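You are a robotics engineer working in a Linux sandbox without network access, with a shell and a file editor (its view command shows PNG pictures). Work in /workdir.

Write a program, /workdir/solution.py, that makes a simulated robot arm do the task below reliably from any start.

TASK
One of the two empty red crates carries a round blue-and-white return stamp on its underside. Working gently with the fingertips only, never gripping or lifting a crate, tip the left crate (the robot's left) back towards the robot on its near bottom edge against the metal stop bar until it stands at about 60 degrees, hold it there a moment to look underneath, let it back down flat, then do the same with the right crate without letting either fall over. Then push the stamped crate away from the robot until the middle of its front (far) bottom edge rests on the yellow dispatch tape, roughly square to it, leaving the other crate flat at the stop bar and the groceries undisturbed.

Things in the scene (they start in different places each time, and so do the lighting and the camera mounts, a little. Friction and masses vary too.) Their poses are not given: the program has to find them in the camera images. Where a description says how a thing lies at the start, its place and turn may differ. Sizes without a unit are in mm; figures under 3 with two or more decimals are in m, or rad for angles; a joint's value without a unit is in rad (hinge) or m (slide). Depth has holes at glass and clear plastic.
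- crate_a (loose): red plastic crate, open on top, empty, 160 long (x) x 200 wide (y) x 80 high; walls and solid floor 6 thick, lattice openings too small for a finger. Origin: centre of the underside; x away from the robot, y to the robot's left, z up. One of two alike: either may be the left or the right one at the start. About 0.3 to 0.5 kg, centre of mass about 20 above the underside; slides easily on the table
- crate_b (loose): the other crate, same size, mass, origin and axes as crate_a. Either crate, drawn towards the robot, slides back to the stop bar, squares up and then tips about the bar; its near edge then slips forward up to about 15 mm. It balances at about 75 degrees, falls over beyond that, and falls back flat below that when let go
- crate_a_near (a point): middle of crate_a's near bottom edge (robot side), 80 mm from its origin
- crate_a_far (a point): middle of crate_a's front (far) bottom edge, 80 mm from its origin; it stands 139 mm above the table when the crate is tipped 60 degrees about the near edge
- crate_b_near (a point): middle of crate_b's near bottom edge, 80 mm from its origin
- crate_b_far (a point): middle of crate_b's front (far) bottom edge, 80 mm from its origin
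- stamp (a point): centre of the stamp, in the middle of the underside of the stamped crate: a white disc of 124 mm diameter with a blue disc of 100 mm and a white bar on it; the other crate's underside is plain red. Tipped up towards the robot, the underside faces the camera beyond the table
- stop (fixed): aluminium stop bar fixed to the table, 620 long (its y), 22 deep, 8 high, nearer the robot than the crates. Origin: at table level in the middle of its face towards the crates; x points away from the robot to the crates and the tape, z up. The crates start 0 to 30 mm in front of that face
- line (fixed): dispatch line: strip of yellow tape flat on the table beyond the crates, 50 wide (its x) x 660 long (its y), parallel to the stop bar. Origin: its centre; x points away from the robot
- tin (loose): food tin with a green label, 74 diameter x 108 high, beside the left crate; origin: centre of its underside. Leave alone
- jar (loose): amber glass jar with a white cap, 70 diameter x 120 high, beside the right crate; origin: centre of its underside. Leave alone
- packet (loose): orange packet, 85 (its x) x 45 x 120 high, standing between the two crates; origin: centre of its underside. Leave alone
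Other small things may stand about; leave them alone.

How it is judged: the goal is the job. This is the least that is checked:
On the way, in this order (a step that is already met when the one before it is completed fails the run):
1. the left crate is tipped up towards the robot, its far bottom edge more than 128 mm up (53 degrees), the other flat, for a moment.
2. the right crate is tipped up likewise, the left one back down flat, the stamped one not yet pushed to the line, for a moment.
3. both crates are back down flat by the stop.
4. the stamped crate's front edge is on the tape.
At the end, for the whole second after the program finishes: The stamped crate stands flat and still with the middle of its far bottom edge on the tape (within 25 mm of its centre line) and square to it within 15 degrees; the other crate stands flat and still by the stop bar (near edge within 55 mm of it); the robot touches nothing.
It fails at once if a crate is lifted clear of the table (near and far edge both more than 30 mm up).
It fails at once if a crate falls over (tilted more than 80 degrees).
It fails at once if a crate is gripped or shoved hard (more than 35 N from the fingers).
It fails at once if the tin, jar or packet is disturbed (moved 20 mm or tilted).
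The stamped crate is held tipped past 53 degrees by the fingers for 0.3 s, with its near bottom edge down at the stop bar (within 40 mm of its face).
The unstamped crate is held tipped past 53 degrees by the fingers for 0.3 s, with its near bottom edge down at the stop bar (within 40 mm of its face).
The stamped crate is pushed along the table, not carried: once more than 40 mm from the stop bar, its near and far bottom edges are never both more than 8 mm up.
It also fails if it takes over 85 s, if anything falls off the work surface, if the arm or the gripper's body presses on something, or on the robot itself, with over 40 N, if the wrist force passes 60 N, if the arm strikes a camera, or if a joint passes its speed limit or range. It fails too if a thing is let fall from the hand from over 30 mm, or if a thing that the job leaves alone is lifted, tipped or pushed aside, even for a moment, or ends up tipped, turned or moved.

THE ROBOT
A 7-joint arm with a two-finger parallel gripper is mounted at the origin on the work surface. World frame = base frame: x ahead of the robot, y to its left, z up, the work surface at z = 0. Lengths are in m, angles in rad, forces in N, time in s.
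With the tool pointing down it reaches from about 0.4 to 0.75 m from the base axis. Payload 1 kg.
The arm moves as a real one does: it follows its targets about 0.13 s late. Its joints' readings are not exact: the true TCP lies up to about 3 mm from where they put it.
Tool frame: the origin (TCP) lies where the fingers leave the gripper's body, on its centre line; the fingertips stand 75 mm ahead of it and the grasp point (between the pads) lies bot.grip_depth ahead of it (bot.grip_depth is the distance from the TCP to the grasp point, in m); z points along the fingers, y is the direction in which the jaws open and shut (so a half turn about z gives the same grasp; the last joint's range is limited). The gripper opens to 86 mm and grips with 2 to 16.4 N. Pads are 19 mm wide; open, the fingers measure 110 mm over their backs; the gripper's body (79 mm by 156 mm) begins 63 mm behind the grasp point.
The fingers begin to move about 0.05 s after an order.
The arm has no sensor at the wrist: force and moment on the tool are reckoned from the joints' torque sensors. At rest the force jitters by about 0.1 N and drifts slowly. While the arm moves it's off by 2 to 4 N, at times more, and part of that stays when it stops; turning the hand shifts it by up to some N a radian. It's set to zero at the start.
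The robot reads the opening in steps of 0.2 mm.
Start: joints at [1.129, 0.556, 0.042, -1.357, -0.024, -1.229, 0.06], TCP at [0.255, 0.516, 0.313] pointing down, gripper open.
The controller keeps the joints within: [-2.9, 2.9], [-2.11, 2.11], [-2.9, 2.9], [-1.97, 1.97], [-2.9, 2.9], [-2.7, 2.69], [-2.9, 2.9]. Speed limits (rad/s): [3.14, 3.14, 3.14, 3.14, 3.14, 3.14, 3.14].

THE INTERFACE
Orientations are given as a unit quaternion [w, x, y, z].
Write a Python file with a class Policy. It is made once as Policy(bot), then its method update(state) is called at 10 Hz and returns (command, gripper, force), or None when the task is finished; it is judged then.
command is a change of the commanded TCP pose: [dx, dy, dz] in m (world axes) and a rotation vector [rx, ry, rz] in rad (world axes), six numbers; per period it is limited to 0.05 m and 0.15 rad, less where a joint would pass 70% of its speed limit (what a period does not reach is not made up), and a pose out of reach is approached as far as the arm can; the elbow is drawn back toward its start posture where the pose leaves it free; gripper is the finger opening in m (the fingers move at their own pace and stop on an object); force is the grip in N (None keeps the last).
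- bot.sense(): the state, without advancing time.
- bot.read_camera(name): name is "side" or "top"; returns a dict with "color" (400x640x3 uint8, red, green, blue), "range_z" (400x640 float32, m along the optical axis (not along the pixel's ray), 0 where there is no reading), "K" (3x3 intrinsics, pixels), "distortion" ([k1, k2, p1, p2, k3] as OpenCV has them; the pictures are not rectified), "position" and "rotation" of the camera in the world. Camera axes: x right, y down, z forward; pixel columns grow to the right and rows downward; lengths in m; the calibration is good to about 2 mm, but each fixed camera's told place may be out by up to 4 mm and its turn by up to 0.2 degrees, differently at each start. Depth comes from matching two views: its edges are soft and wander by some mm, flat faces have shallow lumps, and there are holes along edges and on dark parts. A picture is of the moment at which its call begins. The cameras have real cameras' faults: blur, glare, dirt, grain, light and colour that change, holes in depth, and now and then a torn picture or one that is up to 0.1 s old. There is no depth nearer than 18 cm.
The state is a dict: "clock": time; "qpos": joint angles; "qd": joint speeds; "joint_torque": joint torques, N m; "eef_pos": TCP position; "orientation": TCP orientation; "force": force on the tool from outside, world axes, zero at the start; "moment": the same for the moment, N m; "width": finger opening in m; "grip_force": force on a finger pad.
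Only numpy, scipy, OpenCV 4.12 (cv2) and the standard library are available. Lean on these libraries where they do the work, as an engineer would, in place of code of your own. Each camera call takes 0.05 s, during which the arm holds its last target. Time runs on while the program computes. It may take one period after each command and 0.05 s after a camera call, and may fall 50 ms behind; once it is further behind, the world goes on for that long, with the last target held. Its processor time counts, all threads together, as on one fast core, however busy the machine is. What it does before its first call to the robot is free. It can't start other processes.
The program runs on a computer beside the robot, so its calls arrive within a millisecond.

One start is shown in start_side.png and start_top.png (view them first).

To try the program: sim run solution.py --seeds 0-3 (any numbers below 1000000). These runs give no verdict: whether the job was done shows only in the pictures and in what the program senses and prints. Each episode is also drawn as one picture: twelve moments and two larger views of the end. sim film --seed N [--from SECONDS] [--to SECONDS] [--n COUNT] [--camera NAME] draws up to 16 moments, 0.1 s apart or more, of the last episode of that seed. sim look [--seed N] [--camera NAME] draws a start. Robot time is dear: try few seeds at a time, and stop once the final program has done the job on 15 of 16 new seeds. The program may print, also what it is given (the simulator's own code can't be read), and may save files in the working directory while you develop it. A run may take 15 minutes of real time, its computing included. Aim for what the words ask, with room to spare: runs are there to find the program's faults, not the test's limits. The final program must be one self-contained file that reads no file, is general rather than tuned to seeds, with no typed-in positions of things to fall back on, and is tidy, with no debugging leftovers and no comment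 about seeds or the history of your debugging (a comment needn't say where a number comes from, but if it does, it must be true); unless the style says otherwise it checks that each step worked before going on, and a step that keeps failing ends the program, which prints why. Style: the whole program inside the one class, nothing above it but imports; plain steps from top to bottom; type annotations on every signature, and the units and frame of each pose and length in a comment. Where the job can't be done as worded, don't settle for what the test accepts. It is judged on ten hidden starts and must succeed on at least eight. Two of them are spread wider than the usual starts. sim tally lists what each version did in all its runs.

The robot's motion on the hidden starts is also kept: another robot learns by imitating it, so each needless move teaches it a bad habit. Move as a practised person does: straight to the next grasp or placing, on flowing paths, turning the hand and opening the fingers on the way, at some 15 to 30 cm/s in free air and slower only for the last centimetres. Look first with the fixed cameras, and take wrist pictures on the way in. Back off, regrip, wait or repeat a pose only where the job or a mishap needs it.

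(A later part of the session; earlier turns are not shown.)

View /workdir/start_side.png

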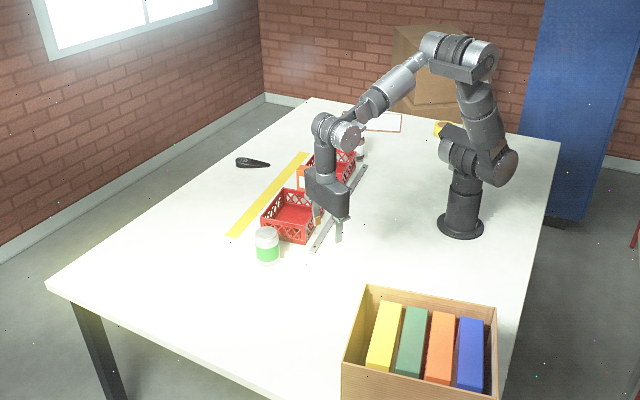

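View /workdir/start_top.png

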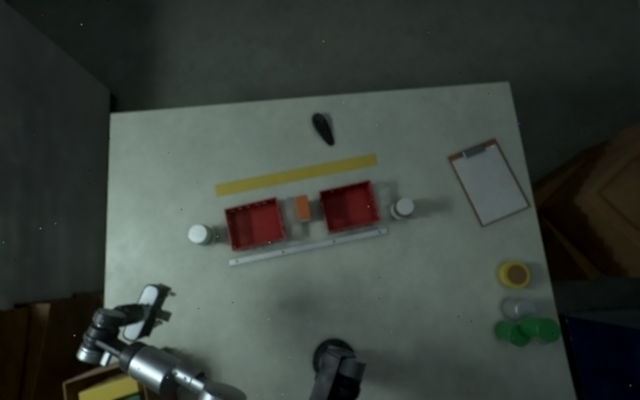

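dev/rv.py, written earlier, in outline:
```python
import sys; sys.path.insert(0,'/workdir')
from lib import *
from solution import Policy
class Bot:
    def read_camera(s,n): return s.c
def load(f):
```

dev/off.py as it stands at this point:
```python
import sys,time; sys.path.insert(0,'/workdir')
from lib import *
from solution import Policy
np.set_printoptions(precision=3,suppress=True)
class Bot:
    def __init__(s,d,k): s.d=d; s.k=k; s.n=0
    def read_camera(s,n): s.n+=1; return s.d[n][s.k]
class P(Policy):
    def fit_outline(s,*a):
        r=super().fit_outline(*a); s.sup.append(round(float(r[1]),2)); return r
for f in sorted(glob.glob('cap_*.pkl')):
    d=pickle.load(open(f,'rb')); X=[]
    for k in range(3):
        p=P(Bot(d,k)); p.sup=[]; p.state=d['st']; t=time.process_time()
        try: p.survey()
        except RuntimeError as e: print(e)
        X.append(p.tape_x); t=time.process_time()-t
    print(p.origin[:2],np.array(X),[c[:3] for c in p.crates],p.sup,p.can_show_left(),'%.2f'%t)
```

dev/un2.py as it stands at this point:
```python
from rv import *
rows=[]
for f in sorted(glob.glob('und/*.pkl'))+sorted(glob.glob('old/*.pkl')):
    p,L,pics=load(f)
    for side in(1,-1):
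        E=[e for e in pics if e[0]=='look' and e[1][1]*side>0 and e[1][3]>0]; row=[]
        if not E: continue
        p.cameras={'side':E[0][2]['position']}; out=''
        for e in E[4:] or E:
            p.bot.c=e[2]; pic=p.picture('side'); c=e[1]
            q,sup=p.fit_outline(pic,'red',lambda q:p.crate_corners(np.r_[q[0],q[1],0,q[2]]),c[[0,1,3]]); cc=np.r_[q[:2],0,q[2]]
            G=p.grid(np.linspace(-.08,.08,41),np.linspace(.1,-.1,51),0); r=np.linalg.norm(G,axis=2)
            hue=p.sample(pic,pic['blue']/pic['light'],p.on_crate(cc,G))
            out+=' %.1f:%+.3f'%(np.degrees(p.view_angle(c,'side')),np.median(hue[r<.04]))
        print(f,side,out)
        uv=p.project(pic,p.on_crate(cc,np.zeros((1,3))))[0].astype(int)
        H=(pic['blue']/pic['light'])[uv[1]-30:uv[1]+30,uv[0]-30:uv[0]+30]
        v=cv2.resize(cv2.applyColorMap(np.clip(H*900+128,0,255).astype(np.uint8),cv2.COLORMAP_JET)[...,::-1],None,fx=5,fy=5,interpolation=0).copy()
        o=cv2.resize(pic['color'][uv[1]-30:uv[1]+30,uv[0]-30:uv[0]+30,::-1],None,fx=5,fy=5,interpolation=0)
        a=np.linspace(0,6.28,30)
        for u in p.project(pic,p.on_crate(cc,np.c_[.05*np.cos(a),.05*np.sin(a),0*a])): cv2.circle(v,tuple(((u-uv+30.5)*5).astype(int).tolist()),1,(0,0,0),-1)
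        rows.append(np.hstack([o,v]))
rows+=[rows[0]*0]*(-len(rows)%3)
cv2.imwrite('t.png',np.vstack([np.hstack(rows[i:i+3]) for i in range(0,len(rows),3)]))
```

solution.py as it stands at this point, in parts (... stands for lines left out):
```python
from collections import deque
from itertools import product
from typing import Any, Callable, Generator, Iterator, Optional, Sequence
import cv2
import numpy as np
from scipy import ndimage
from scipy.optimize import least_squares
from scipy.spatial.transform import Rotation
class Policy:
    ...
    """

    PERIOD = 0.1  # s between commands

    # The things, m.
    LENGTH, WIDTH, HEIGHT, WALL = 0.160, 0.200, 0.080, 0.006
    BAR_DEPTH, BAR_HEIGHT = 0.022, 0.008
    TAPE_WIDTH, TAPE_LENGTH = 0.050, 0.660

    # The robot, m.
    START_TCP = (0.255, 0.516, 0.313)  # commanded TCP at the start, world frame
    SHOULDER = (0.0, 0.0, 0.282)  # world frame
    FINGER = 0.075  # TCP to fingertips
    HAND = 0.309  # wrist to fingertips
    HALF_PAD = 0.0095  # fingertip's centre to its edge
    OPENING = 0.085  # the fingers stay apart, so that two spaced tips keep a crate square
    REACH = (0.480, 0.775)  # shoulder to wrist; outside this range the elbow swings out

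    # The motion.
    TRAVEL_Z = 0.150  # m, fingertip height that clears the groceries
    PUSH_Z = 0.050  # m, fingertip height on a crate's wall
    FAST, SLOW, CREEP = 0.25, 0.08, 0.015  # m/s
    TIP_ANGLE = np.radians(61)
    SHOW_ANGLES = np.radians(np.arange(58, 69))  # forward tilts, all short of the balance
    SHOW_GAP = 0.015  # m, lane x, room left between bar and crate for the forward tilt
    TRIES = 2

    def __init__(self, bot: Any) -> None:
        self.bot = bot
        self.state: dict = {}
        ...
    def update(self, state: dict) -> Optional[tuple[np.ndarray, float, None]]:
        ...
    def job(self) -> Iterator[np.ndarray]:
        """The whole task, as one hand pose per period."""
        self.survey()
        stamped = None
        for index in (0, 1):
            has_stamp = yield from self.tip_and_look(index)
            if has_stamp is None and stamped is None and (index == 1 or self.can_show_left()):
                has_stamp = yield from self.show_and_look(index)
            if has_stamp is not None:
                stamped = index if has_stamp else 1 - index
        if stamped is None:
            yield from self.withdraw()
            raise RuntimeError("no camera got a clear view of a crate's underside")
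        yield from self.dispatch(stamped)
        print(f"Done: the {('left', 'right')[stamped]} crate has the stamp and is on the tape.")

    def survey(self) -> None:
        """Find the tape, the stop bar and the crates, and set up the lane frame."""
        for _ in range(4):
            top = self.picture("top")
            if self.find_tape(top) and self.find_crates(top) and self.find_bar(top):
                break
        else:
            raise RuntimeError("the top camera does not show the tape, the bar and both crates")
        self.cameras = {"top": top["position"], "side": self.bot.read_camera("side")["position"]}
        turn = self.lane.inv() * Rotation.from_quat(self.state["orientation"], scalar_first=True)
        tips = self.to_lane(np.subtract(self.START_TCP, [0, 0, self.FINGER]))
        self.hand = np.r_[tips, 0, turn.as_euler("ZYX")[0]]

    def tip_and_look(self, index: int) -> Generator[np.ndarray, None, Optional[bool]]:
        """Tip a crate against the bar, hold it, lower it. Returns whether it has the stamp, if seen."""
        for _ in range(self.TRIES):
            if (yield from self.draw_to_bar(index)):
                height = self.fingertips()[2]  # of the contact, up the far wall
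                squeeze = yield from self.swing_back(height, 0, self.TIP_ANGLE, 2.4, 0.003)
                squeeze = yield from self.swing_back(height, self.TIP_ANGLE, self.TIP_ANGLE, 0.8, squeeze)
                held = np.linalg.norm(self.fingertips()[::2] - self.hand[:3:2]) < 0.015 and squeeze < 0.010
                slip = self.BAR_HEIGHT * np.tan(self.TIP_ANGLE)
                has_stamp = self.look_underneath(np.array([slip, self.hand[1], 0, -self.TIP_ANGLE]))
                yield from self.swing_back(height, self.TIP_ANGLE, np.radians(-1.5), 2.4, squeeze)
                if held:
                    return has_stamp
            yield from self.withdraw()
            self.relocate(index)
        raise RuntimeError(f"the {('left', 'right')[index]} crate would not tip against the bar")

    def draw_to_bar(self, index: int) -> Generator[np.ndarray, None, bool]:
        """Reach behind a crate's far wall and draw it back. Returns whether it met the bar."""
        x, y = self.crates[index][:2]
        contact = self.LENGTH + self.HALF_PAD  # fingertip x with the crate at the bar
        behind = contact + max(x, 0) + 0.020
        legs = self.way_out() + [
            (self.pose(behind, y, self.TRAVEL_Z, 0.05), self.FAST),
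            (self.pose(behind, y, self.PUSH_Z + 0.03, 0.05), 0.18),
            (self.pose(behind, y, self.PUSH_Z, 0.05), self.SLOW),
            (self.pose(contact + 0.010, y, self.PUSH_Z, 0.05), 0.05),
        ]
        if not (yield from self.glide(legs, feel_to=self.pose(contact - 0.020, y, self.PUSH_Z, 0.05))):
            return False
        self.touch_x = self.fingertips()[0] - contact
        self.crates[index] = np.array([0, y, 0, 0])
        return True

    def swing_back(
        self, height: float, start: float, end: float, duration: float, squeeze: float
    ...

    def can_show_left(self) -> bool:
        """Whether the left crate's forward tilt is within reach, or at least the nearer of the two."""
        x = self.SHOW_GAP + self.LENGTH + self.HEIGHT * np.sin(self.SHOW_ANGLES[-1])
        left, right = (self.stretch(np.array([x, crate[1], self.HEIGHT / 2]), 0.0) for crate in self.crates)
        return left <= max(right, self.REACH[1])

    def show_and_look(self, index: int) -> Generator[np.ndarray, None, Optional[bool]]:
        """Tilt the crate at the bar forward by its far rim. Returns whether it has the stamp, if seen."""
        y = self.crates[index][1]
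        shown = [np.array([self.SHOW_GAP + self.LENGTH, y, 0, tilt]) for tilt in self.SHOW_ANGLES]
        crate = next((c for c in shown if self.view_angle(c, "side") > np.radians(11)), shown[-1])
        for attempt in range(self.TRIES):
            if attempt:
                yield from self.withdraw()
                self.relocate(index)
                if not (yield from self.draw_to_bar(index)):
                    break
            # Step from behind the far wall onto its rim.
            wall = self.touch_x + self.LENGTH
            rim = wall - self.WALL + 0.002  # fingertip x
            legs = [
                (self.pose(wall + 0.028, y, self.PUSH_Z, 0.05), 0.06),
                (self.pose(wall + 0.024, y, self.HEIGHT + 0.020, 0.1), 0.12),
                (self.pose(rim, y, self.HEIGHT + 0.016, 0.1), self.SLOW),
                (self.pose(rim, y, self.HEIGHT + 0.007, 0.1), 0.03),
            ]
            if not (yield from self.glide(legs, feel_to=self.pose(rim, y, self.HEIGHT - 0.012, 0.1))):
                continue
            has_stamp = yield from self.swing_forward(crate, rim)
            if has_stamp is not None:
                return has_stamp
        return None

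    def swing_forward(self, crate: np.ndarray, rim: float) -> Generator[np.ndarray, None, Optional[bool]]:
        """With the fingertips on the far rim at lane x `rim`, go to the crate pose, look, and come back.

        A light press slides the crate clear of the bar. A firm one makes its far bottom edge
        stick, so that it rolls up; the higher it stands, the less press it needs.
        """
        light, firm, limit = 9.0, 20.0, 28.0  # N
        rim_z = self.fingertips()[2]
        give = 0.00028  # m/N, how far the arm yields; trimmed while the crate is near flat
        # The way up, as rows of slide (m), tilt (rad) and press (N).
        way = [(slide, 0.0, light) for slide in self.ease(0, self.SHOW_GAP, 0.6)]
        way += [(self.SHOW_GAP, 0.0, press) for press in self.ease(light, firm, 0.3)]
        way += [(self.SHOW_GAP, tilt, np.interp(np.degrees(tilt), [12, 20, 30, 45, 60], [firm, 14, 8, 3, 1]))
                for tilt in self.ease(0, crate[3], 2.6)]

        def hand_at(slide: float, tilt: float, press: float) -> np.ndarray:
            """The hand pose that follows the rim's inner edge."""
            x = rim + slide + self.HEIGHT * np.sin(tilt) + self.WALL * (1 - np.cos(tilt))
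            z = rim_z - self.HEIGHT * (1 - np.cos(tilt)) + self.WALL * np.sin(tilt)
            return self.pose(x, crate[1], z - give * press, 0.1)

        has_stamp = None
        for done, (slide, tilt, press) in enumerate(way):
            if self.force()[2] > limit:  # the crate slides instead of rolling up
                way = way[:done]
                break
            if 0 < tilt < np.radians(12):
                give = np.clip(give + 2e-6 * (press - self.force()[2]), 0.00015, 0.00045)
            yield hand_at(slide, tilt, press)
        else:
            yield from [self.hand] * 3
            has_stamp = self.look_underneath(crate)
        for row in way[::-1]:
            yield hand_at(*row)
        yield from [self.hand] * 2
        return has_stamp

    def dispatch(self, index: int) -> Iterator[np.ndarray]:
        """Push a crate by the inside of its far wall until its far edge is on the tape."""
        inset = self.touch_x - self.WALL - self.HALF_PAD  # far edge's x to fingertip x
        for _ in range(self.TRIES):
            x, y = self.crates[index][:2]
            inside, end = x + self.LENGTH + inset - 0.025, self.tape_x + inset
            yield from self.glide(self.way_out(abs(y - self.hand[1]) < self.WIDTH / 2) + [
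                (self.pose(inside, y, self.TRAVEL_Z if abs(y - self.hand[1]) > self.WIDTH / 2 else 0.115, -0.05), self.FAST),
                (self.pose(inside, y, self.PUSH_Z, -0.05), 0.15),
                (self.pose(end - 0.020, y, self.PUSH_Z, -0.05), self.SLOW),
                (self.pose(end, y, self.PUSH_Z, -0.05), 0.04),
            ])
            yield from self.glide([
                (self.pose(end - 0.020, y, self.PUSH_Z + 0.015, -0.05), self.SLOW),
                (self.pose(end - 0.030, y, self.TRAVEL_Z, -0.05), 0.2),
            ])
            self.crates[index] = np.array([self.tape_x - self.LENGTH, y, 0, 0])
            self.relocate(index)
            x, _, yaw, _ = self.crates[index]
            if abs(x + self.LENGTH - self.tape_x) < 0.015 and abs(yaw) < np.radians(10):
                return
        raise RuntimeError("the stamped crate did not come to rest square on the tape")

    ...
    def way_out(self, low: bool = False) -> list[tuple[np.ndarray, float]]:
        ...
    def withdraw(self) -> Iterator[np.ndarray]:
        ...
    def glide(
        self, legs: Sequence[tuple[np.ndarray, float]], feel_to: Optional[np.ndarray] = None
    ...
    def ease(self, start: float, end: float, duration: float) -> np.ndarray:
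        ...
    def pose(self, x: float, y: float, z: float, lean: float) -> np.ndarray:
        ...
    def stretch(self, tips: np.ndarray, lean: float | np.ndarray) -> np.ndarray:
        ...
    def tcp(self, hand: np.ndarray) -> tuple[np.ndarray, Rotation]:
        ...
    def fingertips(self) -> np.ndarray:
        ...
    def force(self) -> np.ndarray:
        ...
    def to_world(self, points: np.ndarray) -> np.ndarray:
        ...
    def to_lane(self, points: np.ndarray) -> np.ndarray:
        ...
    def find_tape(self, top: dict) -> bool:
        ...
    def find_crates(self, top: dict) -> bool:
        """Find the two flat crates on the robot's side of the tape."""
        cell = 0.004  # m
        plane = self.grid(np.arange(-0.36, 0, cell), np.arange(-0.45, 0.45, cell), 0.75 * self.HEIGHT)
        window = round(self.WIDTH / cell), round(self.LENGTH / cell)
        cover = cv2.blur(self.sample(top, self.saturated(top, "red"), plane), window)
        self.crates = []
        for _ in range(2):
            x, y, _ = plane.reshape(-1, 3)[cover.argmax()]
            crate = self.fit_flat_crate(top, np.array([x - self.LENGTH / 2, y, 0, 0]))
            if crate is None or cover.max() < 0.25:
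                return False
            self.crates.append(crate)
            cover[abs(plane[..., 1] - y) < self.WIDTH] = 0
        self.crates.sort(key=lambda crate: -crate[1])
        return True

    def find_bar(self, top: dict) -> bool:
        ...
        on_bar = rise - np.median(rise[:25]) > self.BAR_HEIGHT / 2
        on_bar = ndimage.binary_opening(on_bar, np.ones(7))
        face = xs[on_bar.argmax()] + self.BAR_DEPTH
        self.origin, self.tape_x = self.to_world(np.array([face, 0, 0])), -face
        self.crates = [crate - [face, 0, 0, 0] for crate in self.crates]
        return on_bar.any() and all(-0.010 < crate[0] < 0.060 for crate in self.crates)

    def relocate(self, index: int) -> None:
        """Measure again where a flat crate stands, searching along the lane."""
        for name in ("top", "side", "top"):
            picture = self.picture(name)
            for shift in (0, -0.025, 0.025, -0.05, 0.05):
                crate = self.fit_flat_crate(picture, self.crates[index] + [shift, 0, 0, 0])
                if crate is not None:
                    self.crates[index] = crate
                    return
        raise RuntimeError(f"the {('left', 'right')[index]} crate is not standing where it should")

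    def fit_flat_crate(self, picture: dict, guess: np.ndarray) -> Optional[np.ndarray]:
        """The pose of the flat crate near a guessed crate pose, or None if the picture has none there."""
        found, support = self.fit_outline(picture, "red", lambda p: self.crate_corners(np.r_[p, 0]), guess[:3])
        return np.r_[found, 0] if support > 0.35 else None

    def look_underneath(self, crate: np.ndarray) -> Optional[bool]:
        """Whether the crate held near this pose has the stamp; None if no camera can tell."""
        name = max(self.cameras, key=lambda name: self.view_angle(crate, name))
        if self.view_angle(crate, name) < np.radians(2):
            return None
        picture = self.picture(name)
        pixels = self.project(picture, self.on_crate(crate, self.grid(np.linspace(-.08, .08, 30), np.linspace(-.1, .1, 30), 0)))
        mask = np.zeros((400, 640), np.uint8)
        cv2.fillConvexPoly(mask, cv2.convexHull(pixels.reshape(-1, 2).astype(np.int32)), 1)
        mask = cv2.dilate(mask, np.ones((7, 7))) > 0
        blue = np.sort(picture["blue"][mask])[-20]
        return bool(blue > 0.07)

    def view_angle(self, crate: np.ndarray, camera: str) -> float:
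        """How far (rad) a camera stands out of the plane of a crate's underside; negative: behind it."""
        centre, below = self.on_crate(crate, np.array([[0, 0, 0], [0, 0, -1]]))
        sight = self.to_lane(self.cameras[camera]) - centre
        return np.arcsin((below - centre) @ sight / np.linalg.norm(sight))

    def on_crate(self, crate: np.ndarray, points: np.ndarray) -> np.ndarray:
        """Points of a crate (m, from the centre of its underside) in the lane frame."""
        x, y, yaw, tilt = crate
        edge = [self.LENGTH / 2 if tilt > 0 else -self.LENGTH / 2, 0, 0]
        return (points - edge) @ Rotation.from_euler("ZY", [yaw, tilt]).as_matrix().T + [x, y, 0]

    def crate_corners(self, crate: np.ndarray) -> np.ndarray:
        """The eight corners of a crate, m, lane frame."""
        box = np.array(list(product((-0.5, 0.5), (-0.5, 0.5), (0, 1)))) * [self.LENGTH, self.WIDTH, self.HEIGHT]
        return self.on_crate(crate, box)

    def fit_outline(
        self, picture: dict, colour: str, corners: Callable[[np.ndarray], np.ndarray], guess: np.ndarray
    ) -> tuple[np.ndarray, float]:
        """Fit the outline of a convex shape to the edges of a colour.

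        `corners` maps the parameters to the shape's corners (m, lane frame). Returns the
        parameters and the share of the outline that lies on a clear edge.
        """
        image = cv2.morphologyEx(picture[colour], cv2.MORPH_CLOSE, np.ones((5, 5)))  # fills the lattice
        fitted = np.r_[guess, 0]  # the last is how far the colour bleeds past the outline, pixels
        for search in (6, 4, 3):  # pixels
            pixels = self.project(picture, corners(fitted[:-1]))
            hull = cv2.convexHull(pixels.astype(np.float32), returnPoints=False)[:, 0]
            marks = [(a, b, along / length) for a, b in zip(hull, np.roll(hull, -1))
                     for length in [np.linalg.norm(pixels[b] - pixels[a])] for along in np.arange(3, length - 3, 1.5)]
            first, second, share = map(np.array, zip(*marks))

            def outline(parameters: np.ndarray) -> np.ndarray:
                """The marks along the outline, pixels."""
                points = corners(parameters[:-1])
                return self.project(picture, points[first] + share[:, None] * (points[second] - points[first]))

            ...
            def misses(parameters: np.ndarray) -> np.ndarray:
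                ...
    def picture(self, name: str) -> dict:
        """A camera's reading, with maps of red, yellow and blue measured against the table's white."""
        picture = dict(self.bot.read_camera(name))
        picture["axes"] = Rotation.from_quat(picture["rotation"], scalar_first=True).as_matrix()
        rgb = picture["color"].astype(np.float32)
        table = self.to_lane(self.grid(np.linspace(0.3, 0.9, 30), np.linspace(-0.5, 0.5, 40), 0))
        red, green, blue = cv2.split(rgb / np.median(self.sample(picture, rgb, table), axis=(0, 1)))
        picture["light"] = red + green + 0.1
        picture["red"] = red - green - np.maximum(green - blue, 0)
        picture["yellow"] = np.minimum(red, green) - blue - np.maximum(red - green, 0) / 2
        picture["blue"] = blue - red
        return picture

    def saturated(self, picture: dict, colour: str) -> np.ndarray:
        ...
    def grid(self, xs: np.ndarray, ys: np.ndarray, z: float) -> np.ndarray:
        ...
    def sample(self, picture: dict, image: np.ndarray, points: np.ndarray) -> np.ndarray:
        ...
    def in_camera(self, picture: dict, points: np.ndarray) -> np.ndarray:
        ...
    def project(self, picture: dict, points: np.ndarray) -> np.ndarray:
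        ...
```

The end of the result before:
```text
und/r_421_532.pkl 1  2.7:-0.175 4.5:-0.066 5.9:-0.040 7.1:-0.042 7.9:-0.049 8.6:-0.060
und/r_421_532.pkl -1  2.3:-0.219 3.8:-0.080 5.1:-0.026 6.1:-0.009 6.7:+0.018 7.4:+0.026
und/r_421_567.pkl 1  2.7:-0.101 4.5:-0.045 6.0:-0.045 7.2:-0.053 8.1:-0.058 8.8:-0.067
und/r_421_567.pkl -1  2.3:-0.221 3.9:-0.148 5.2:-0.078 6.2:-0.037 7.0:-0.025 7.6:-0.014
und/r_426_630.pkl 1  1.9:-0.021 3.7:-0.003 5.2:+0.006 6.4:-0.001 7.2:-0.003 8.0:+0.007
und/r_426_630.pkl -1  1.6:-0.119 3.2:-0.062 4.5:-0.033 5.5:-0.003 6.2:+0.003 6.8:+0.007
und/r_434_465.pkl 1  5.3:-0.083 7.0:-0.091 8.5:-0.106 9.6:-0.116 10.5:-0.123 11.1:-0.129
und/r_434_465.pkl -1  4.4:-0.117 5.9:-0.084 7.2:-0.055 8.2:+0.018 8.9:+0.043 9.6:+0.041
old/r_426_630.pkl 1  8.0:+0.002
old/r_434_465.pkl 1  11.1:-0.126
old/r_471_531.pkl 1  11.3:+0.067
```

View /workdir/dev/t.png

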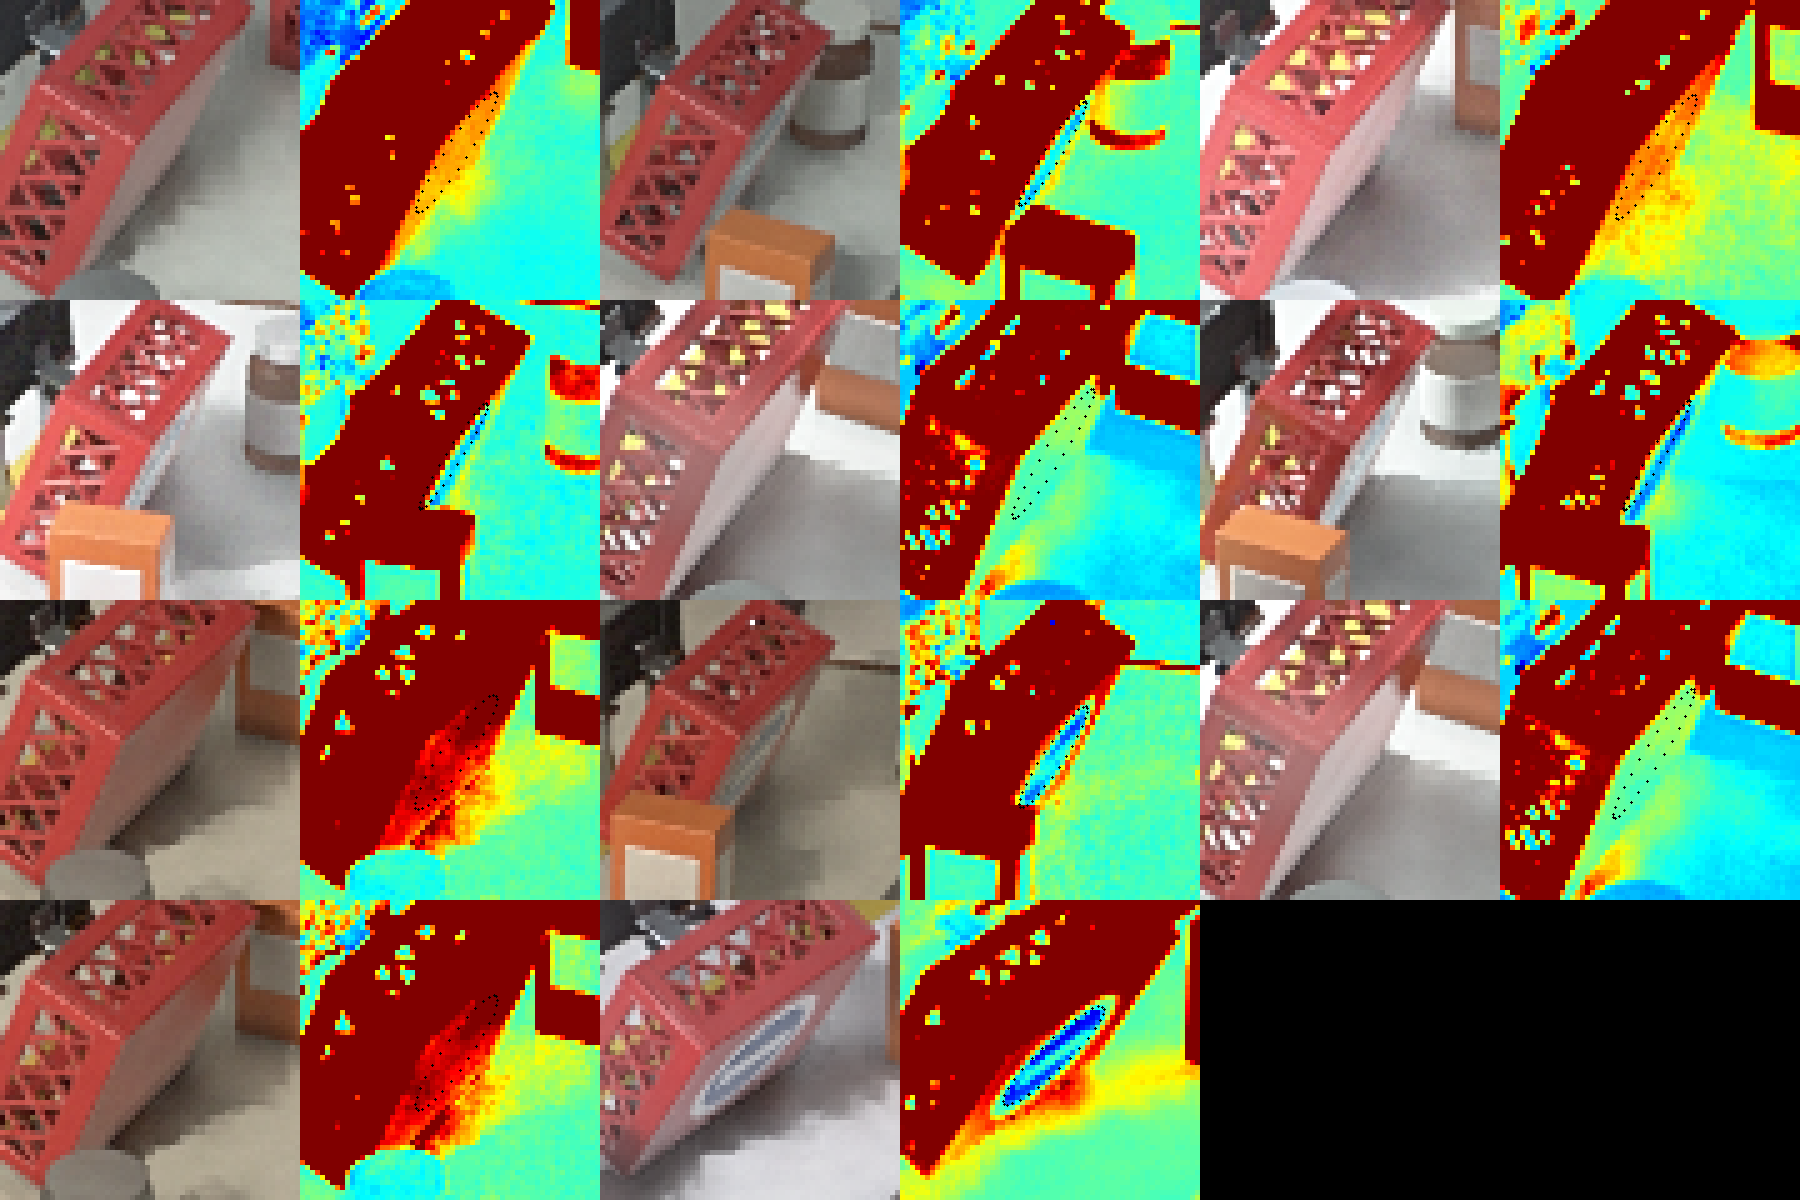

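```bash
cd /workdir/dev; cat > un3.py <<'E'
from rv import *
rows=[]
truth={'old/r_426_630.pkl':1,'old/r_434_465.pkl':1,'old/r_471_531.pkl':0}
for f in sorted(glob.glob('old/*.pkl')):
    p,L,pics=load(f); row=[]
    for i,e in enumerate([e for e in pics if e[0]=='look' and e[1][3]<0]):
        p.bot.c=e[2]; pic=p.picture('side'); c=e[1]
        uv=p.project(pic,np.array([[.06,c[1]+.03,.03]]))[0].astype(int)
        H=cv2.blur(pic['blue']/pic['light'],(3,3))[uv[1]-50:uv[1]+50,uv[0]-50:uv[0]+50]
        v=cv2.resize(cv2.applyColorMap(np.clip(H*2000+128,0,255).astype(np.uint8),cv2.COLORMAP_JET)[...,::-1],None,fx=4,fy=4,interpolation=0).copy()
        o=cv2.resize(pic['color'][uv[1]-50:uv[1]+50,uv[0]-50:uv[0]+50,::-1],None,fx=4,fy=4,interpolation=0)
        cv2.putText(o,'stamped' if truth[f]==i else 'plain',(2,20),0,.7,(255,0,0),2); row+=[o,v]
    rows.append(np.hstack(row))
cv2.imwrite('t.png',np.vstack(rows))
E
python3 un3.py
```

View /workdir/dev/t.png

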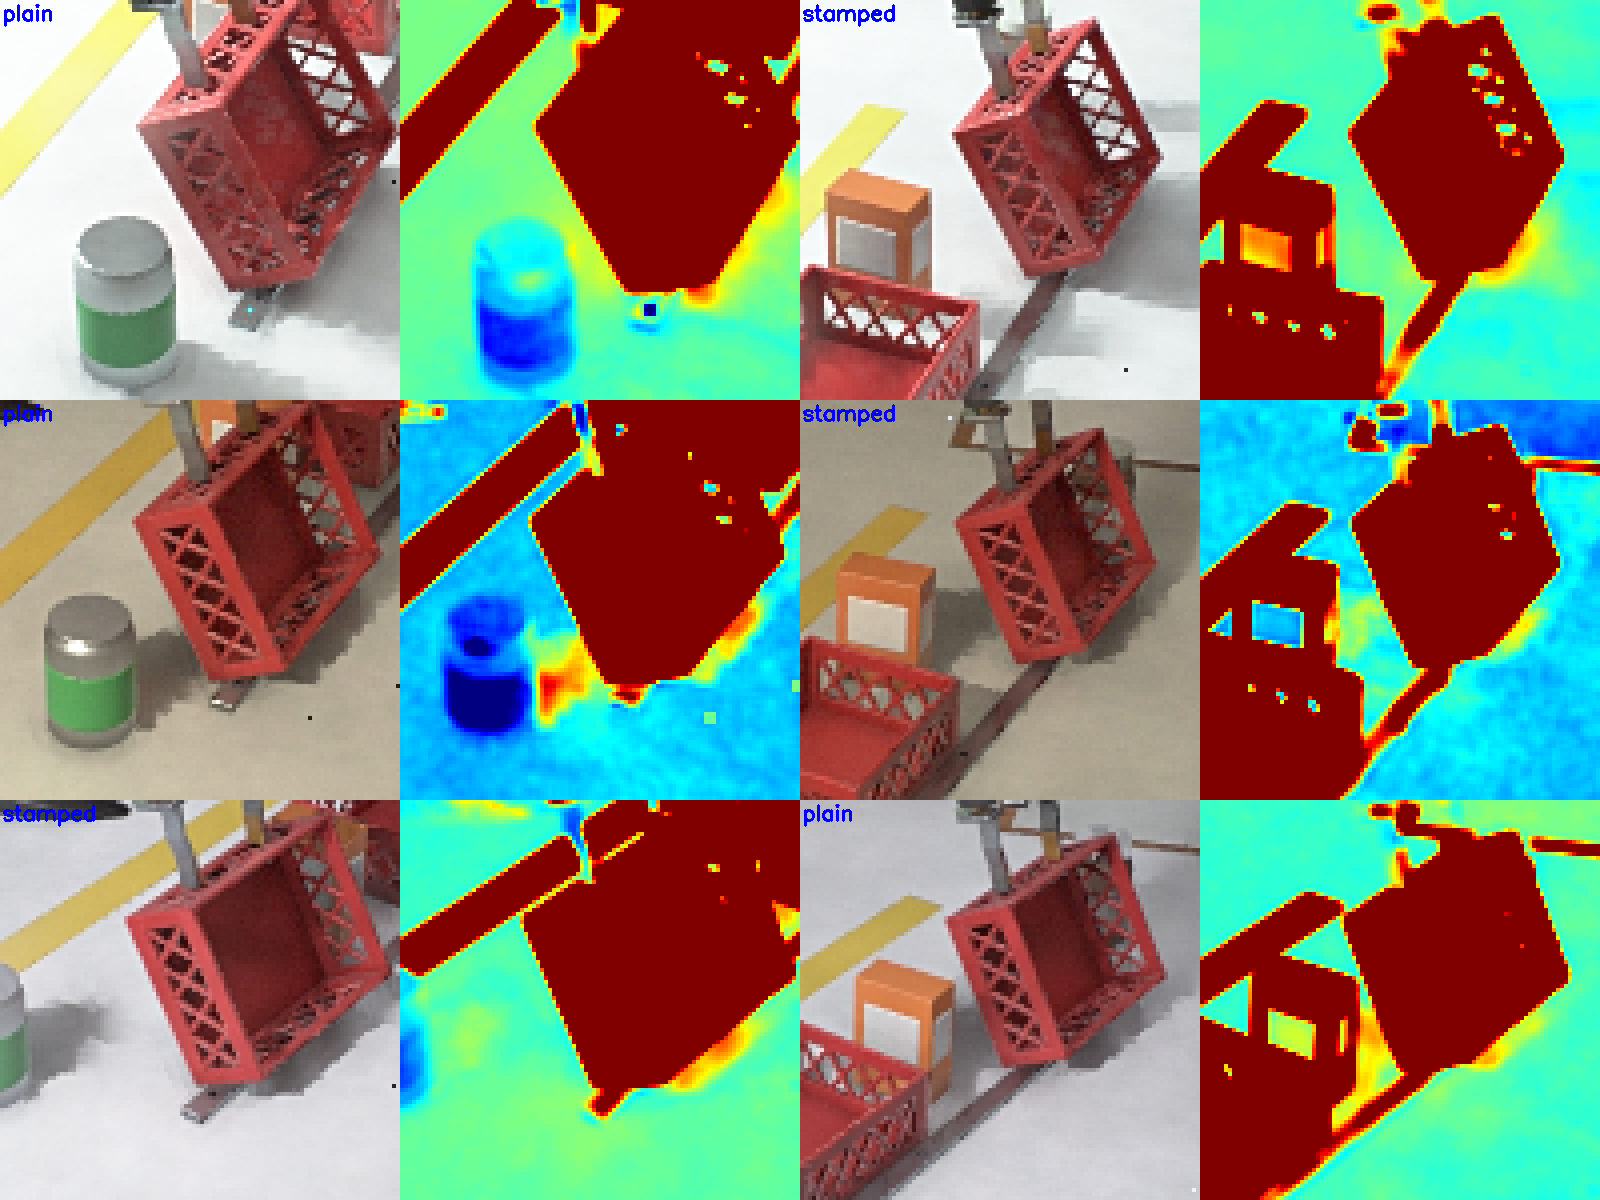

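```bash
cd /workdir; python3 - <<'E'
s=open('solution.py').read()
a=s.index("    def look_underneath"); b=s.index("    def view_angle")
s=s[:a]+'''    def look_underneath(self, crate: np.ndarray) -> Optional[float]:
        """Evidence that the crate held near this pose has the stamp; None if no camera can tell.

        1 or more is a clear yes, -1 or less a clear no.
        """
        name = max(self.cameras, key=lambda name: self.view_angle(crate, name))
        if self.view_angle(crate, name) < np.radians(4):
            return None
        for _ in range(3):
            picture = self.picture(name)
            (x, y, tilt), support = self.fit_outline(
                picture, "red", lambda p: self.crate_corners(np.insert(p, 2, 0)), crate[[0, 1, 3]])
            if support > 0.4 and abs(tilt - crate[3]) < np.radians(5):
                return (self.blue_patch(picture, np.array([x, y, 0, tilt])) - 0.020) / 0.008
        return None

    def blue_patch(self, picture: dict, crate: np.ndarray) -> float:
        """How much bluer the middle of a crate's underside is than both its flanks.

        Seen at a slant the underside mirrors the table and pales, so only this contrast tells.
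        """
        spots = self.grid(np.linspace(-0.04, 0.04, 17), np.linspace(-0.04, 0.04, 17), 0)
        disc = self.project(picture, self.on_crate(crate, spots[np.linalg.norm(spots, axis=-1) < 0.041]))
        disc_centre = disc.mean(axis=0)
        across = np.linalg.svd(disc - disc_centre, full_matrices=False)[2][1]  # the disc's short axis
        radius = np.max((disc - disc_centre) @ across)  # pixels
        offsets = np.arange(-1.9 * radius - 2.5, 1.9 * radius + 2.5, 0.25)
        ...
'''+s[b:]
open('dev/tmp.py','w').write(s)
E
cd dev; cat > un4.py <<'E'
from rv import *
from scipy import ndimage as ndi
def score(p,pic,cc,H):
    a=np.linspace(0,2*np.pi,24,endpoint=False)
    ring=p.project(pic,p.on_crate(cc,.05*np.c_[np.cos(a),np.sin(a),0*a])); m=ring.mean(0)
    V=np.linalg.svd(ring-m,full_matrices=False)[2]; long,short=abs((ring-m)@V.T).max(0)
    flank=1.45*short
    line=m+np.linspace(-.6,.6,21)[:,None]*long*V[0]
    def prof(o): return np.median(cv2.remap(H,(line+np.ravel(o)[:,None,None]*V[1]).astype(np.float32),None,cv2.INTER_LINEAR),axis=1).reshape(np.shape(o))
    sh=np.arange(-2.5,2.6,.25)
    mid=prof(sh[:,None]+np.linspace(-.7,.7,7)*short).mean(1)
    return np.max(mid-np.maximum(prof(sh-flank),prof(sh+flank)))
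for f in sorted(glob.glob('und/*.pkl'))+sorted(glob.glob('old/*.pkl')):
    p,L,pics=load(f)
    for side in(1,-1):
        E=[e for e in pics if e[0]=='look' and e[1][1]*side>0 and e[1][3]>0]
        if not E: continue
        p.cameras={'side':E[0][2]['position']}; out=['']*3
        for e in E[5:] or E:
            p.bot.c=e[2]; pic=p.picture('side'); c=e[1]
            q,sup=p.fit_outline(pic,'red',lambda q:p.crate_corners(np.r_[q[0],q[1],0,q[2]]),c[[0,1,3]]); cc=np.r_[q[:2],0,q[2]]
            r,g,b=cv2.split(pic['color'].astype(np.float32)+10)
            for k,H in enumerate([np.log(b/r),np.log(g/r),np.log(np.sqrt(g*b)/r)]):
                out[k]+=' %.1f:%+.3f'%(np.degrees(p.view_angle(c,'side')),score(p,pic,cc,H))
        print(f[-11:-4],side,' |'.join(out))
E
python3 un4.py
```

```text
421_532 1  4.5:+0.022 5.9:-0.001 7.1:-0.005 7.9:-0.008 8.6:-0.013 | 4.5:+0.006 5.9:-0.010 7.1:-0.006 7.9:-0.008 8.6:-0.013 | 4.5:+0.014 5.9:-0.005 7.1:-0.005 7.9:-0.008 8.6:-0.012
421_532 -1  3.8:+0.005 5.1:+0.022 6.1:+0.048 6.7:+0.082 7.4:+0.091 | 3.8:+0.002 5.1:+0.009 6.1:+0.035 6.7:+0.066 7.4:+0.077 | 3.8:+0.003 5.1:+0.013 6.1:+0.041 6.7:+0.075 7.4:+0.082
421_567 1  4.5:+0.005 6.0:+0.004 7.2:+0.003 8.1:+0.003 8.8:-0.012 | 4.5:+0.017 6.0:+0.012 7.2:-0.001 8.1:-0.001 8.8:-0.005 | 4.5:+0.017 6.0:+0.007 7.2:+0.003 8.1:-0.000 8.8:-0.010
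421_567 -1  3.9:+0.005 5.2:+0.023 6.2:+0.050 7.0:+0.057 7.6:+0.081 | 3.9:+0.001 5.2:+0.014 6.2:+0.044 7.0:+0.049 7.6:+0.073 | 3.9:+0.001 5.2:+0.020 6.2:+0.047 7.0:+0.056 7.6:+0.079
426_630 1  3.7:+0.002 5.2:+0.006 6.4:+0.002 7.2:+0.005 8.0:+0.005 | 3.7:+0.002 5.2:+0.003 6.4:+0.001 7.2:+0.001 8.0:-0.000 | 3.7:+0.003 5.2:+0.004 6.4:+0.003 7.2:+0.003 8.0:-0.000
426_630 -1  3.2:+0.002 4.5:+0.020 5.5:+0.044 6.2:+0.060 6.8:+0.079 | 3.2:+0.005 4.5:+0.014 5.5:+0.036 6.2:+0.047 6.8:+0.070 | 3.2:+0.003 4.5:+0.017 5.5:+0.040 6.2:+0.055 6.8:+0.076
434_465 1  7.0:+0.009 8.5:-0.014 9.6:-0.004 10.5:-0.013 11.1:-0.009 | 7.0:+0.009 8.5:-0.004 9.6:-0.007 10.5:-0.012 11.1:-0.022 | 7.0:+0.007 8.5:-0.012 9.6:-0.004 10.5:-0.014 11.1:-0.015
434_465 -1  5.9:+0.076 7.2:+0.118 8.2:+0.150 8.9:+0.189 9.6:+0.206 | 5.9:+0.065 7.2:+0.096 8.2:+0.123 8.9:+0.143 9.6:+0.162 | 5.9:+0.072 7.2:+0.107 8.2:+0.136 8.9:+0.166 9.6:+0.185
426_630 1  8.0:-0.004 | 8.0:-0.001 | 8.0:-0.002
434_465 1  11.1:-0.005 | 11.1:-0.009 | 11.1:-0.007
471_531 1  11.3:+0.303 | 11.3:+0.234 | 11.3:+0.269
```

```bash
cd /workdir; python3 - <<'E'
s=open('solution.py').read()
def between(a,b,new):
    global s
    i=s.index(a); j=s.index(b,i); s=s[:i]+new+s[j:]
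def rep(a,b):
    global s
    assert s.count(a)==1,a; s=s.replace(a,b)
rep("""    TRAVEL_Z = 0.150  # m, fingertip height that clears the groceries
""","""    TRAVEL_Z = 0.150  # m, fingertip height that clears the groceries
    HOP_Z = 0.115  # m, fingertip height that clears a crate's rim
""")
rep("np.arange(58, 69))","np.arange(58, 71))")
rep("    TRIES = 2\n","    TRIES = 2\n    SIDES = (\"left\", \"right\")\n")
between("        stamped = None\n","    def survey",'''        evidence = 0.0  # for the stamp being on the left crate; negative: on the right one
        for index, sign in ((0, 1), (1, -1)):
            evidence += sign * (yield from self.tip_and_look(index))
            if abs(evidence) < 1 and (index == 1 or self.can_show_left()):
                print(f"No camera has seen an underside: tilting the {self.SIDES[index]} crate forward as well.")
                evidence += sign * (yield from self.show_and_look(index))
            yield from self.check_at_bar(index)
        if abs(evidence) < 1:
            yield from self.withdraw()
            raise RuntimeError("no camera got a clear view of a crate's underside")
        stamped = 0 if evidence > 0 else 1
        yield from self.dispatch(stamped)
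        print(f"Done: the {self.SIDES[stamped]} crate has the stamp and is on the tape.")

''')
between("    def tip_and_look","    def draw_to_bar",'''    def tip_and_look(self, index: int) -> Generator[np.ndarray, None, float]:
        """Tip a crate against the bar, hold it, lower it. Returns the evidence that it has the stamp."""
        tilt = self.TIP_ANGLE
        for _ in range(self.TRIES):
            if (yield from self.draw_to_bar(index)):
                height = self.fingertips()[2]  # m, of the contact on the far wall
                squeeze = yield from self.swing_back(height, 0, tilt, 2.4, 0.003)
                squeeze = yield from self.swing_back(height, tilt, tilt, 0.7, squeeze)
                held = self.force()[2] > 2 and squeeze < 0.011 and abs(self.fingertips()[0] - self.hand[0]) < 0.010
                evidence = self.look_underneath(np.array([self.BAR_HEIGHT * np.tan(tilt), self.hand[1], 0, -tilt]))
                yield from self.swing_back(height, tilt, np.radians(-1.5), 2.4, squeeze)
                if held:
                    return evidence
            yield from self.withdraw()
            self.relocate(index)
        raise RuntimeError(f"the {self.SIDES[index]} crate would not tip against the bar")

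''')
rep("""        legs = self.way_out() + [
            (self.pose(behind, y, self.TRAVEL_Z, 0.05), self.FAST),
""","""        legs = self.way_over(behind, y, 0.05) + [
""")
rep('''    def show_and_look(self, index: int) -> Generator[np.ndarray, None, Optional[bool]]:
        """Tilt the crate at the bar forward by its far rim. Returns whether it has the stamp, if seen."""''',
'''    def show_and_look(self, index: int) -> Generator[np.ndarray, None, float]:
        """Tilt the crate at the bar forward by its far rim. Returns the evidence that it has the stamp."""''')
rep("> np.radians(11)), shown[-1])","> np.radians(9)), shown[-1])")
rep("""            has_stamp = yield from self.swing_forward(crate, rim)
            if has_stamp is not None:
                return has_stamp
        return None
""","""            evidence = yield from self.swing_forward(crate, rim)
            if evidence:
                return evidence
        return 0.0
""")
rep("rim: float) -> Generator[np.ndarray, None, Optional[bool]]:","rim: float) -> Generator[np.ndarray, None, float]:")
rep("""the higher it stands, the less press it needs.
""","""the higher it stands, the less press it needs.
        Returns the evidence that the crate has the stamp.
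""")
rep("        has_stamp = None\n        for done","        evidence = 0.0\n        for done")
rep("has_stamp = self.look_underneath(crate)","evidence = self.look_underneath(crate)")
rep("        return has_stamp\n\n    def dispatch","        return evidence\n\n    def dispatch")
between("    def dispatch","    def glide",'''    def check_at_bar(self, index: int) -> Iterator[np.ndarray]:
        """Check that a lowered crate stands at the bar, and put it back there if it does not."""
        self.relocate(index)
        if -0.010 < self.crates[index][0] < 0.025:
            return
        if self.crates[index][0] < 0:  # it has come down on top of the bar
            yield from self.push(index, self.LENGTH + self.SHOW_GAP)
        if not (yield from self.draw_to_bar(index)):
            yield from self.withdraw()
            raise RuntimeError(f"the {self.SIDES[index]} crate would not go back to the bar")

    def dispatch(self, index: int) -> Iterator[np.ndarray]:
        """Push a crate on to the tape and check that it stands square there."""
        for _ in range(self.TRIES):
            yield from self.push(index, self.tape_x)
            x, _, yaw, _ = self.crates[index]
            if abs(x + self.LENGTH - self.tape_x) < 0.018 and abs(yaw) < np.radians(10):
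                return
        raise RuntimeError("the stamped crate did not come to rest square on the tape")

    def push(self, index: int, far_x: float) -> Iterator[np.ndarray]:
        """Push a crate by the inside of its far wall until its far edge is at lane x `far_x`, and let go."""
        x, y = self.crates[index][:2]
        inset = self.touch_x - self.WALL - self.HALF_PAD  # from the far edge's x to the fingertips'
        inside, end = x + self.LENGTH + inset - 0.025, far_x + inset
        yield from self.glide(self.way_over(inside, y, -0.05) + [
            (self.pose(inside, y, self.PUSH_Z, -0.05), 0.15),
            (self.pose(end - 0.020, y, self.PUSH_Z, -0.05), self.SLOW),
            (self.pose(end, y, self.PUSH_Z, -0.05), 0.04),
        ])
        yield from self.glide([
            (self.pose(end - 0.024, y, self.PUSH_Z + 0.005, -0.05), self.SLOW),
            (self.pose(end - 0.030, y, self.TRAVEL_Z, -0.05), 0.2),
        ])
        self.crates[index] = np.array([far_x - self.LENGTH, y, 0, 0])
        self.relocate(index)

    # ---------------------------------------------------------------- moving the hand

    def way_up(self, height: float) -> list[tuple[np.ndarray, float]]:
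        """The legs that take the fingers off a crate's far wall or rim and up to a height (m)."""
        x, y, z, lean, _ = self.hand
        if z > self.HOP_Z:
            return []
        if z > self.HEIGHT - 0.015:  # on the rim
            return [(self.pose(x, y, z + 0.015, lean), self.SLOW), (self.pose(x, y, height, lean), 0.2)]
        return [(self.pose(x + 0.022, y, z + 0.003, lean), 0.06), (self.pose(x + 0.022, y, height, lean), 0.2)]

    def way_over(self, x: float, y: float, lean: float) -> list[tuple[np.ndarray, float]]:
        """The legs to above a place (m, lane frame): a hop at the same crate, else over the groceries."""
        same_crate = abs(y - self.hand[1]) < self.WIDTH / 4 and self.hand[2] < self.TRAVEL_Z + 0.01
        height, speed = (self.HOP_Z, 0.15) if same_crate else (self.TRAVEL_Z, self.FAST)
        return self.way_up(height) + [(self.pose(x, y, height, lean), speed)]

    def withdraw(self) -> Iterator[np.ndarray]:
        """Lift the fingers clear of the crates."""
        if legs := self.way_up(self.TRAVEL_Z):
            yield from self.glide(legs)

''')
between("        window = round(self.WIDTH / cell)","        self.crates.sort",'''        red = self.sample(top, self.saturated(top, "red"), plane)
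        across, along = round(self.WIDTH / cell), round(self.LENGTH / cell)
        cover = 2 * cv2.blur(red, (across, along)) - cv2.blur(red, (across + 16, along + 16))  # red with none around
        self.crates = []
        for _ in range(2):
            x, y, _ = plane.reshape(-1, 3)[cover.argmax()]
            crate, support = self.fit_flat_crate(top, np.array([x - self.LENGTH / 2, y, 0, 0]), axis=1)
            if support < 0.5:
                return False
            self.crates.append(crate)
            cover[abs(plane[..., 1] - crate[1]) < 1.3 * self.WIDTH] = 0
''')
between("    def relocate","    def view_angle",'''    def relocate(self, index: int) -> None:
        """Measure again where a flat crate stands, with the side camera if the arm hides it from above."""
        for name, needed in (("top", 0.5), ("side", 0.5), ("top", 0.35), ("side", 0.35)):
            crate, support = self.fit_flat_crate(self.picture(name), self.crates[index], axis=0, enough=0.5)
            if support > needed:
                self.crates[index] = crate
                return
        raise RuntimeError(f"the {self.SIDES[index]} crate is not standing flat where it should")

    def fit_flat_crate(
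        self, picture: dict, guess: np.ndarray, axis: int, enough: float = 0.7
    ) -> tuple[np.ndarray, float]:
        """The best flat crate pose near a guessed one, searched along a lane axis, and its support (0 to 1)."""
        best, best_support = guess, 0.0
        for shift in (0, -0.025, 0.025, -0.05, 0.05):
            found, support = self.fit_outline(
                picture, "red", lambda p: self.crate_corners(np.r_[p, 0]), guess[:3] + shift * np.eye(3)[axis])
            if support > best_support:
                best, best_support = np.r_[found, 0], support
            if best_support > enough:
                break
        return best, best_support

    def look_underneath(self, crate: np.ndarray) -> float:
        """Evidence that the crate held near this pose has the stamp.

        1 or more is a clear yes, -1 or less a clear no, and 0 means that no camera can tell.
        """
        name = max(self.cameras, key=lambda name: self.view_angle(crate, name))
        if self.view_angle(crate, name) < np.radians(4.5):
            return 0.0
        for _ in range(3):
            picture = self.picture(name)
            (x, y, tilt), support = self.fit_outline(
                picture, "red", lambda p: self.crate_corners(np.insert(p, 2, 0)), crate[[0, 1, 3]])
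            if support > 0.4 and abs(tilt - crate[3]) < np.radians(5):
                return (self.blue_ridge(picture, np.array([x, y, 0, tilt])) - 0.030) / 0.015
        return 0.0

    def blue_ridge(self, picture: dict, crate: np.ndarray) -> float:
        """How much bluer the middle of a crate's underside is than both its flanks, in log(blue / red).

        Seen at a slant the underside mirrors the table and pales, so its colour alone does not tell.
        """
        around = np.linspace(0, 2 * np.pi, 24, endpoint=False)
        disc = self.BLUE_RADIUS * np.column_stack([np.cos(around), np.sin(around), 0 * around])
        ellipse = self.project(picture, self.on_crate(crate, disc))  # pixels
        centre = ellipse.mean(axis=0)
        axes = np.linalg.svd(ellipse - centre, full_matrices=False)[2]
        long, short = abs((ellipse - centre) @ axes.T).max(axis=0)
        middle = centre + np.linspace(-0.6, 0.6, 21)[:, None] * long * axes[0]

        def blue_at(offsets: np.ndarray) -> np.ndarray:
            """Median blueness of lines parallel to the ellipse's long axis, at offsets in pixels."""
            lines = (middle + offsets[:, None, None] * axes[1]).astype(np.float32)
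            return np.median(cv2.remap(picture["blue"], lines, None, cv2.INTER_LINEAR), axis=1)

        shifts = np.arange(-2.5, 2.6, 0.25)  # pixels, for the error in the crate's pose
        inside = np.mean([blue_at(shifts + share * short) for share in np.linspace(-0.7, 0.7, 7)], axis=0)
        flanks = np.maximum(blue_at(shifts - 1.45 * short), blue_at(shifts + 1.45 * short))
        return float(np.max(inside - flanks))

''')
rep('picture["blue"] = blue - red','picture["blue"] = np.log((blue + 0.05) / (red + 0.05))')
rep("    TAPE_WIDTH, TAPE_LENGTH = 0.050, 0.660\n","    TAPE_WIDTH, TAPE_LENGTH = 0.050, 0.660\n    BLUE_RADIUS = 0.050  # of the stamp's blue disc\n")
open('solution.py','w').write(s)
E
cd dev; OMP_NUM_THREADS=1 python3 off.py | cut -c1-175; cat > un5.py <<'E'
from rv import *
for f in sorted(glob.glob('und/*.pkl'))+sorted(glob.glob('old/*.pkl')):
    p,L,pics=load(f)
    for side in(1,-1):
        E=[e for e in pics if e[0]=='look' and e[1][1]*side>0 and e[1][3]>0]
        if not E: continue
        p.cameras={'side':E[0][2]['position']}; out=''
        for e in E[5:] or E:
            p.bot.c=e[2]; out+=' %.1f:%+.1f'%(np.degrees(p.view_angle(e[1],'side')),p.look_underneath(e[1]))
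        print(f[-11:-4],side,out)
E
python3 un5.py
```

```text
[ 0.436 -0.035] [0.258 0.257 0.256] [array([0.006, 0.184, 0.029]), array([ 0.014, -0.175, -0.008])] [1.0, 0.98, 0.99] True 0.31
[ 0.402 -0.135] [0.266 0.264 0.267] [array([ 0.029,  0.176, -0.03 ]), array([ 0.02 , -0.184,  0.04 ])] [0.93, 0.75, 0.94] True 0.32
[0.473 0.032] [0.276 0.274 0.274] [array([0.005, 0.169, 0.007]), array([ 0.007, -0.181, -0.01 ])] [1.0, 0.99, 1.0] True 0.28
[0.426 0.132] [0.263 0.268 0.263] [array([ 0.015,  0.183, -0.022]), array([ 0.018, -0.179,  0.028])] [1.0, 0.91, 0.99] True 0.27
[ 0.428 -0.013] [0.257 0.257 0.256] [array([0.007, 0.17 , 0.019]), array([ 0.01 , -0.177,  0.05 ])] [1.0, 1.0, 1.0] True 0.24
[0.449 0.104] [0.275 0.275 0.273] [array([0.008, 0.184, 0.054]), array([ 0.014, -0.178,  0.056])] [1.0, 0.92, 0.85] True 0.22
[ 0.431 -0.071] [0.265 0.266 0.265] [array([ 0.025,  0.177, -0.025]), array([ 0.01 , -0.189,  0.004])] [1.0, 1.0, 1.0] True 0.21
[ 0.44  -0.033] [0.288 0.29  0.29 ] [array([0.011, 0.173, 0.046]), array([ 0.025, -0.184, -0.058])] [0.98, 0.97, 1.0] True 0.20
[ 0.436 -0.115] [0.277 0.276 0.276] [array([0.024, 0.154, 0.06 ]), array([ 0.001, -0.195,  0.003])] [0.99, 0.94, 1.0] True 0.25
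[0.421 0.034] [0.283 0.287 0.284] [array([0.013, 0.169, 0.043]), array([ 0.009, -0.178, -0.031])] [1.0, 0.59, 1.0, 1.0] True 0.22
[0.451 0.003] [0.265 0.265 0.265] [array([ 0.005,  0.189, -0.006]), array([ 0.016, -0.175, -0.057])] [1.0, 0.99, 0.98] True 0.31
[0.447 0.055] [0.27  0.27  0.268] [array([0.021, 0.179, 0.045]), array([ 0.007, -0.169,  0.039])] [1.0, 1.0, 1.0] True 0.30
[ 0.464 -0.053] [0.258 0.258 0.258] [array([ 0.005,  0.178, -0.022]), array([ 0.026, -0.199,  0.049])] [0.99, 0.97, 0.98] True 0.29
[ 0.405 -0.095] [0.258 0.259 0.261] [array([ 0.009,  0.181, -0.042]), array([ 0.019, -0.181, -0.01 ])] [1.0, 0.89, 0.99] True 0.31
[0.424 0.068] [0.277 0.276 0.274] [array([ 0.02 ,  0.178, -0.009]), array([ 0.002, -0.174,  0.034])] [0.99, 1.0, 1.0] True 0.22
[ 0.455 -0.053] [0.276 0.273 0.278] [array([0.016, 0.181, 0.026]), array([ 0.03 , -0.164, -0.059])] [1.0, 1.0, 1.0] True 0.21
[ 0.451 -0.129] [0.278 0.277 0.28 ] [array([ 0.03 ,  0.18 , -0.034]), array([ 0.025, -0.177,  0.052])] [1.0, 0.96, 0.99] True 0.21
[ 0.442 -0.002] [0.261 0.257 0.263] [array([0.02 , 0.18 , 0.045]), array([ 0.02 , -0.178, -0.047])] [1.0, 1.0, 1.0] True 0.21
[0.436 0.055] [0.29  0.289 0.289] [array([0.019, 0.172, 0.05 ]), array([ 0.023, -0.166, -0.023])] [1.0, 1.0, 1.0] True 0.30
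[ 0.441 -0.072] [0.268 0.272 0.271] [array([0.033, 0.188, 0.015]), array([ 0.013, -0.168, -0.056])] [1.0, 0.94, 1.0] True 0.22
[0.47  0.052] [0.267 0.265 0.264] [array([0.015, 0.164, 0.053]), array([ 0.013, -0.185,  0.03 ])] [0.98, 0.98, 1.0] True 0.21
[0.427 0.08 ] [0.279 0.278 0.281] [array([ 0.008,  0.181, -0.043]), array([ 0.023, -0.178,  0.039])] [1.0, 0.95, 0.99] True 0.31
[0.486 0.095] [0.278 0.28  0.277] [array([ 0.009,  0.182, -0.034]), array([ 0.012, -0.188, -0.015])] [0.95, 0.22, 0.99, 0.87] False 0.21
[0.429 0.052] [0.277 0.274 0.273] [array([0.005, 0.178, 0.038]), array([ 0.014, -0.17 ,  0.026])] [1.0, 1.0, 1.0] True 0.21
[ 0.452 -0.114] [0.27 0.27 0.27] [array([ 0.022,  0.158, -0.034]), array([ 0.003, -0.187,  0.007])] [1.0, 1.0, 0.99] True 0.22
[ 0.412 -0.128] [0.253 0.252 0.254] [array([0.023, 0.169, 0.029]), array([ 0.026, -0.171, -0.042])] [0.99, 0.99, 1.0] True 0.21
421_532 1  4.5:+0.0 5.9:-1.9 7.1:-2.2 7.9:-2.5 8.6:-2.9
421_532 -1  3.8:+0.0 5.1:-0.5 6.1:+1.3 6.7:+3.7 7.4:+4.2
421_567 1  4.5:-1.6 6.0:-1.7 7.2:-1.8 8.1:-1.8 8.8:-2.8
421_567 -1  3.9:+0.0 5.2:-0.4 6.2:+1.4 7.0:+1.8 7.6:+3.4
426_630 1  3.7:+0.0 5.2:-1.6 6.4:-1.8 7.2:-1.7 8.0:-1.7
426_630 -1  3.2:+0.0 4.5:+0.0 5.5:+0.9 6.2:+2.0 6.8:+3.3
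434_465 1  7.0:-1.4 8.5:-1.7 9.6:-2.2 10.5:-2.8 11.1:-2.7
434_465 -1  5.9:+3.6 7.2:+6.2 8.2:+8.5 8.9:+11.1 9.6:+12.2
426_630 1  8.0:-2.2
434_465 1  11.1:-2.4
471_531 1  11.3:+18.4
```

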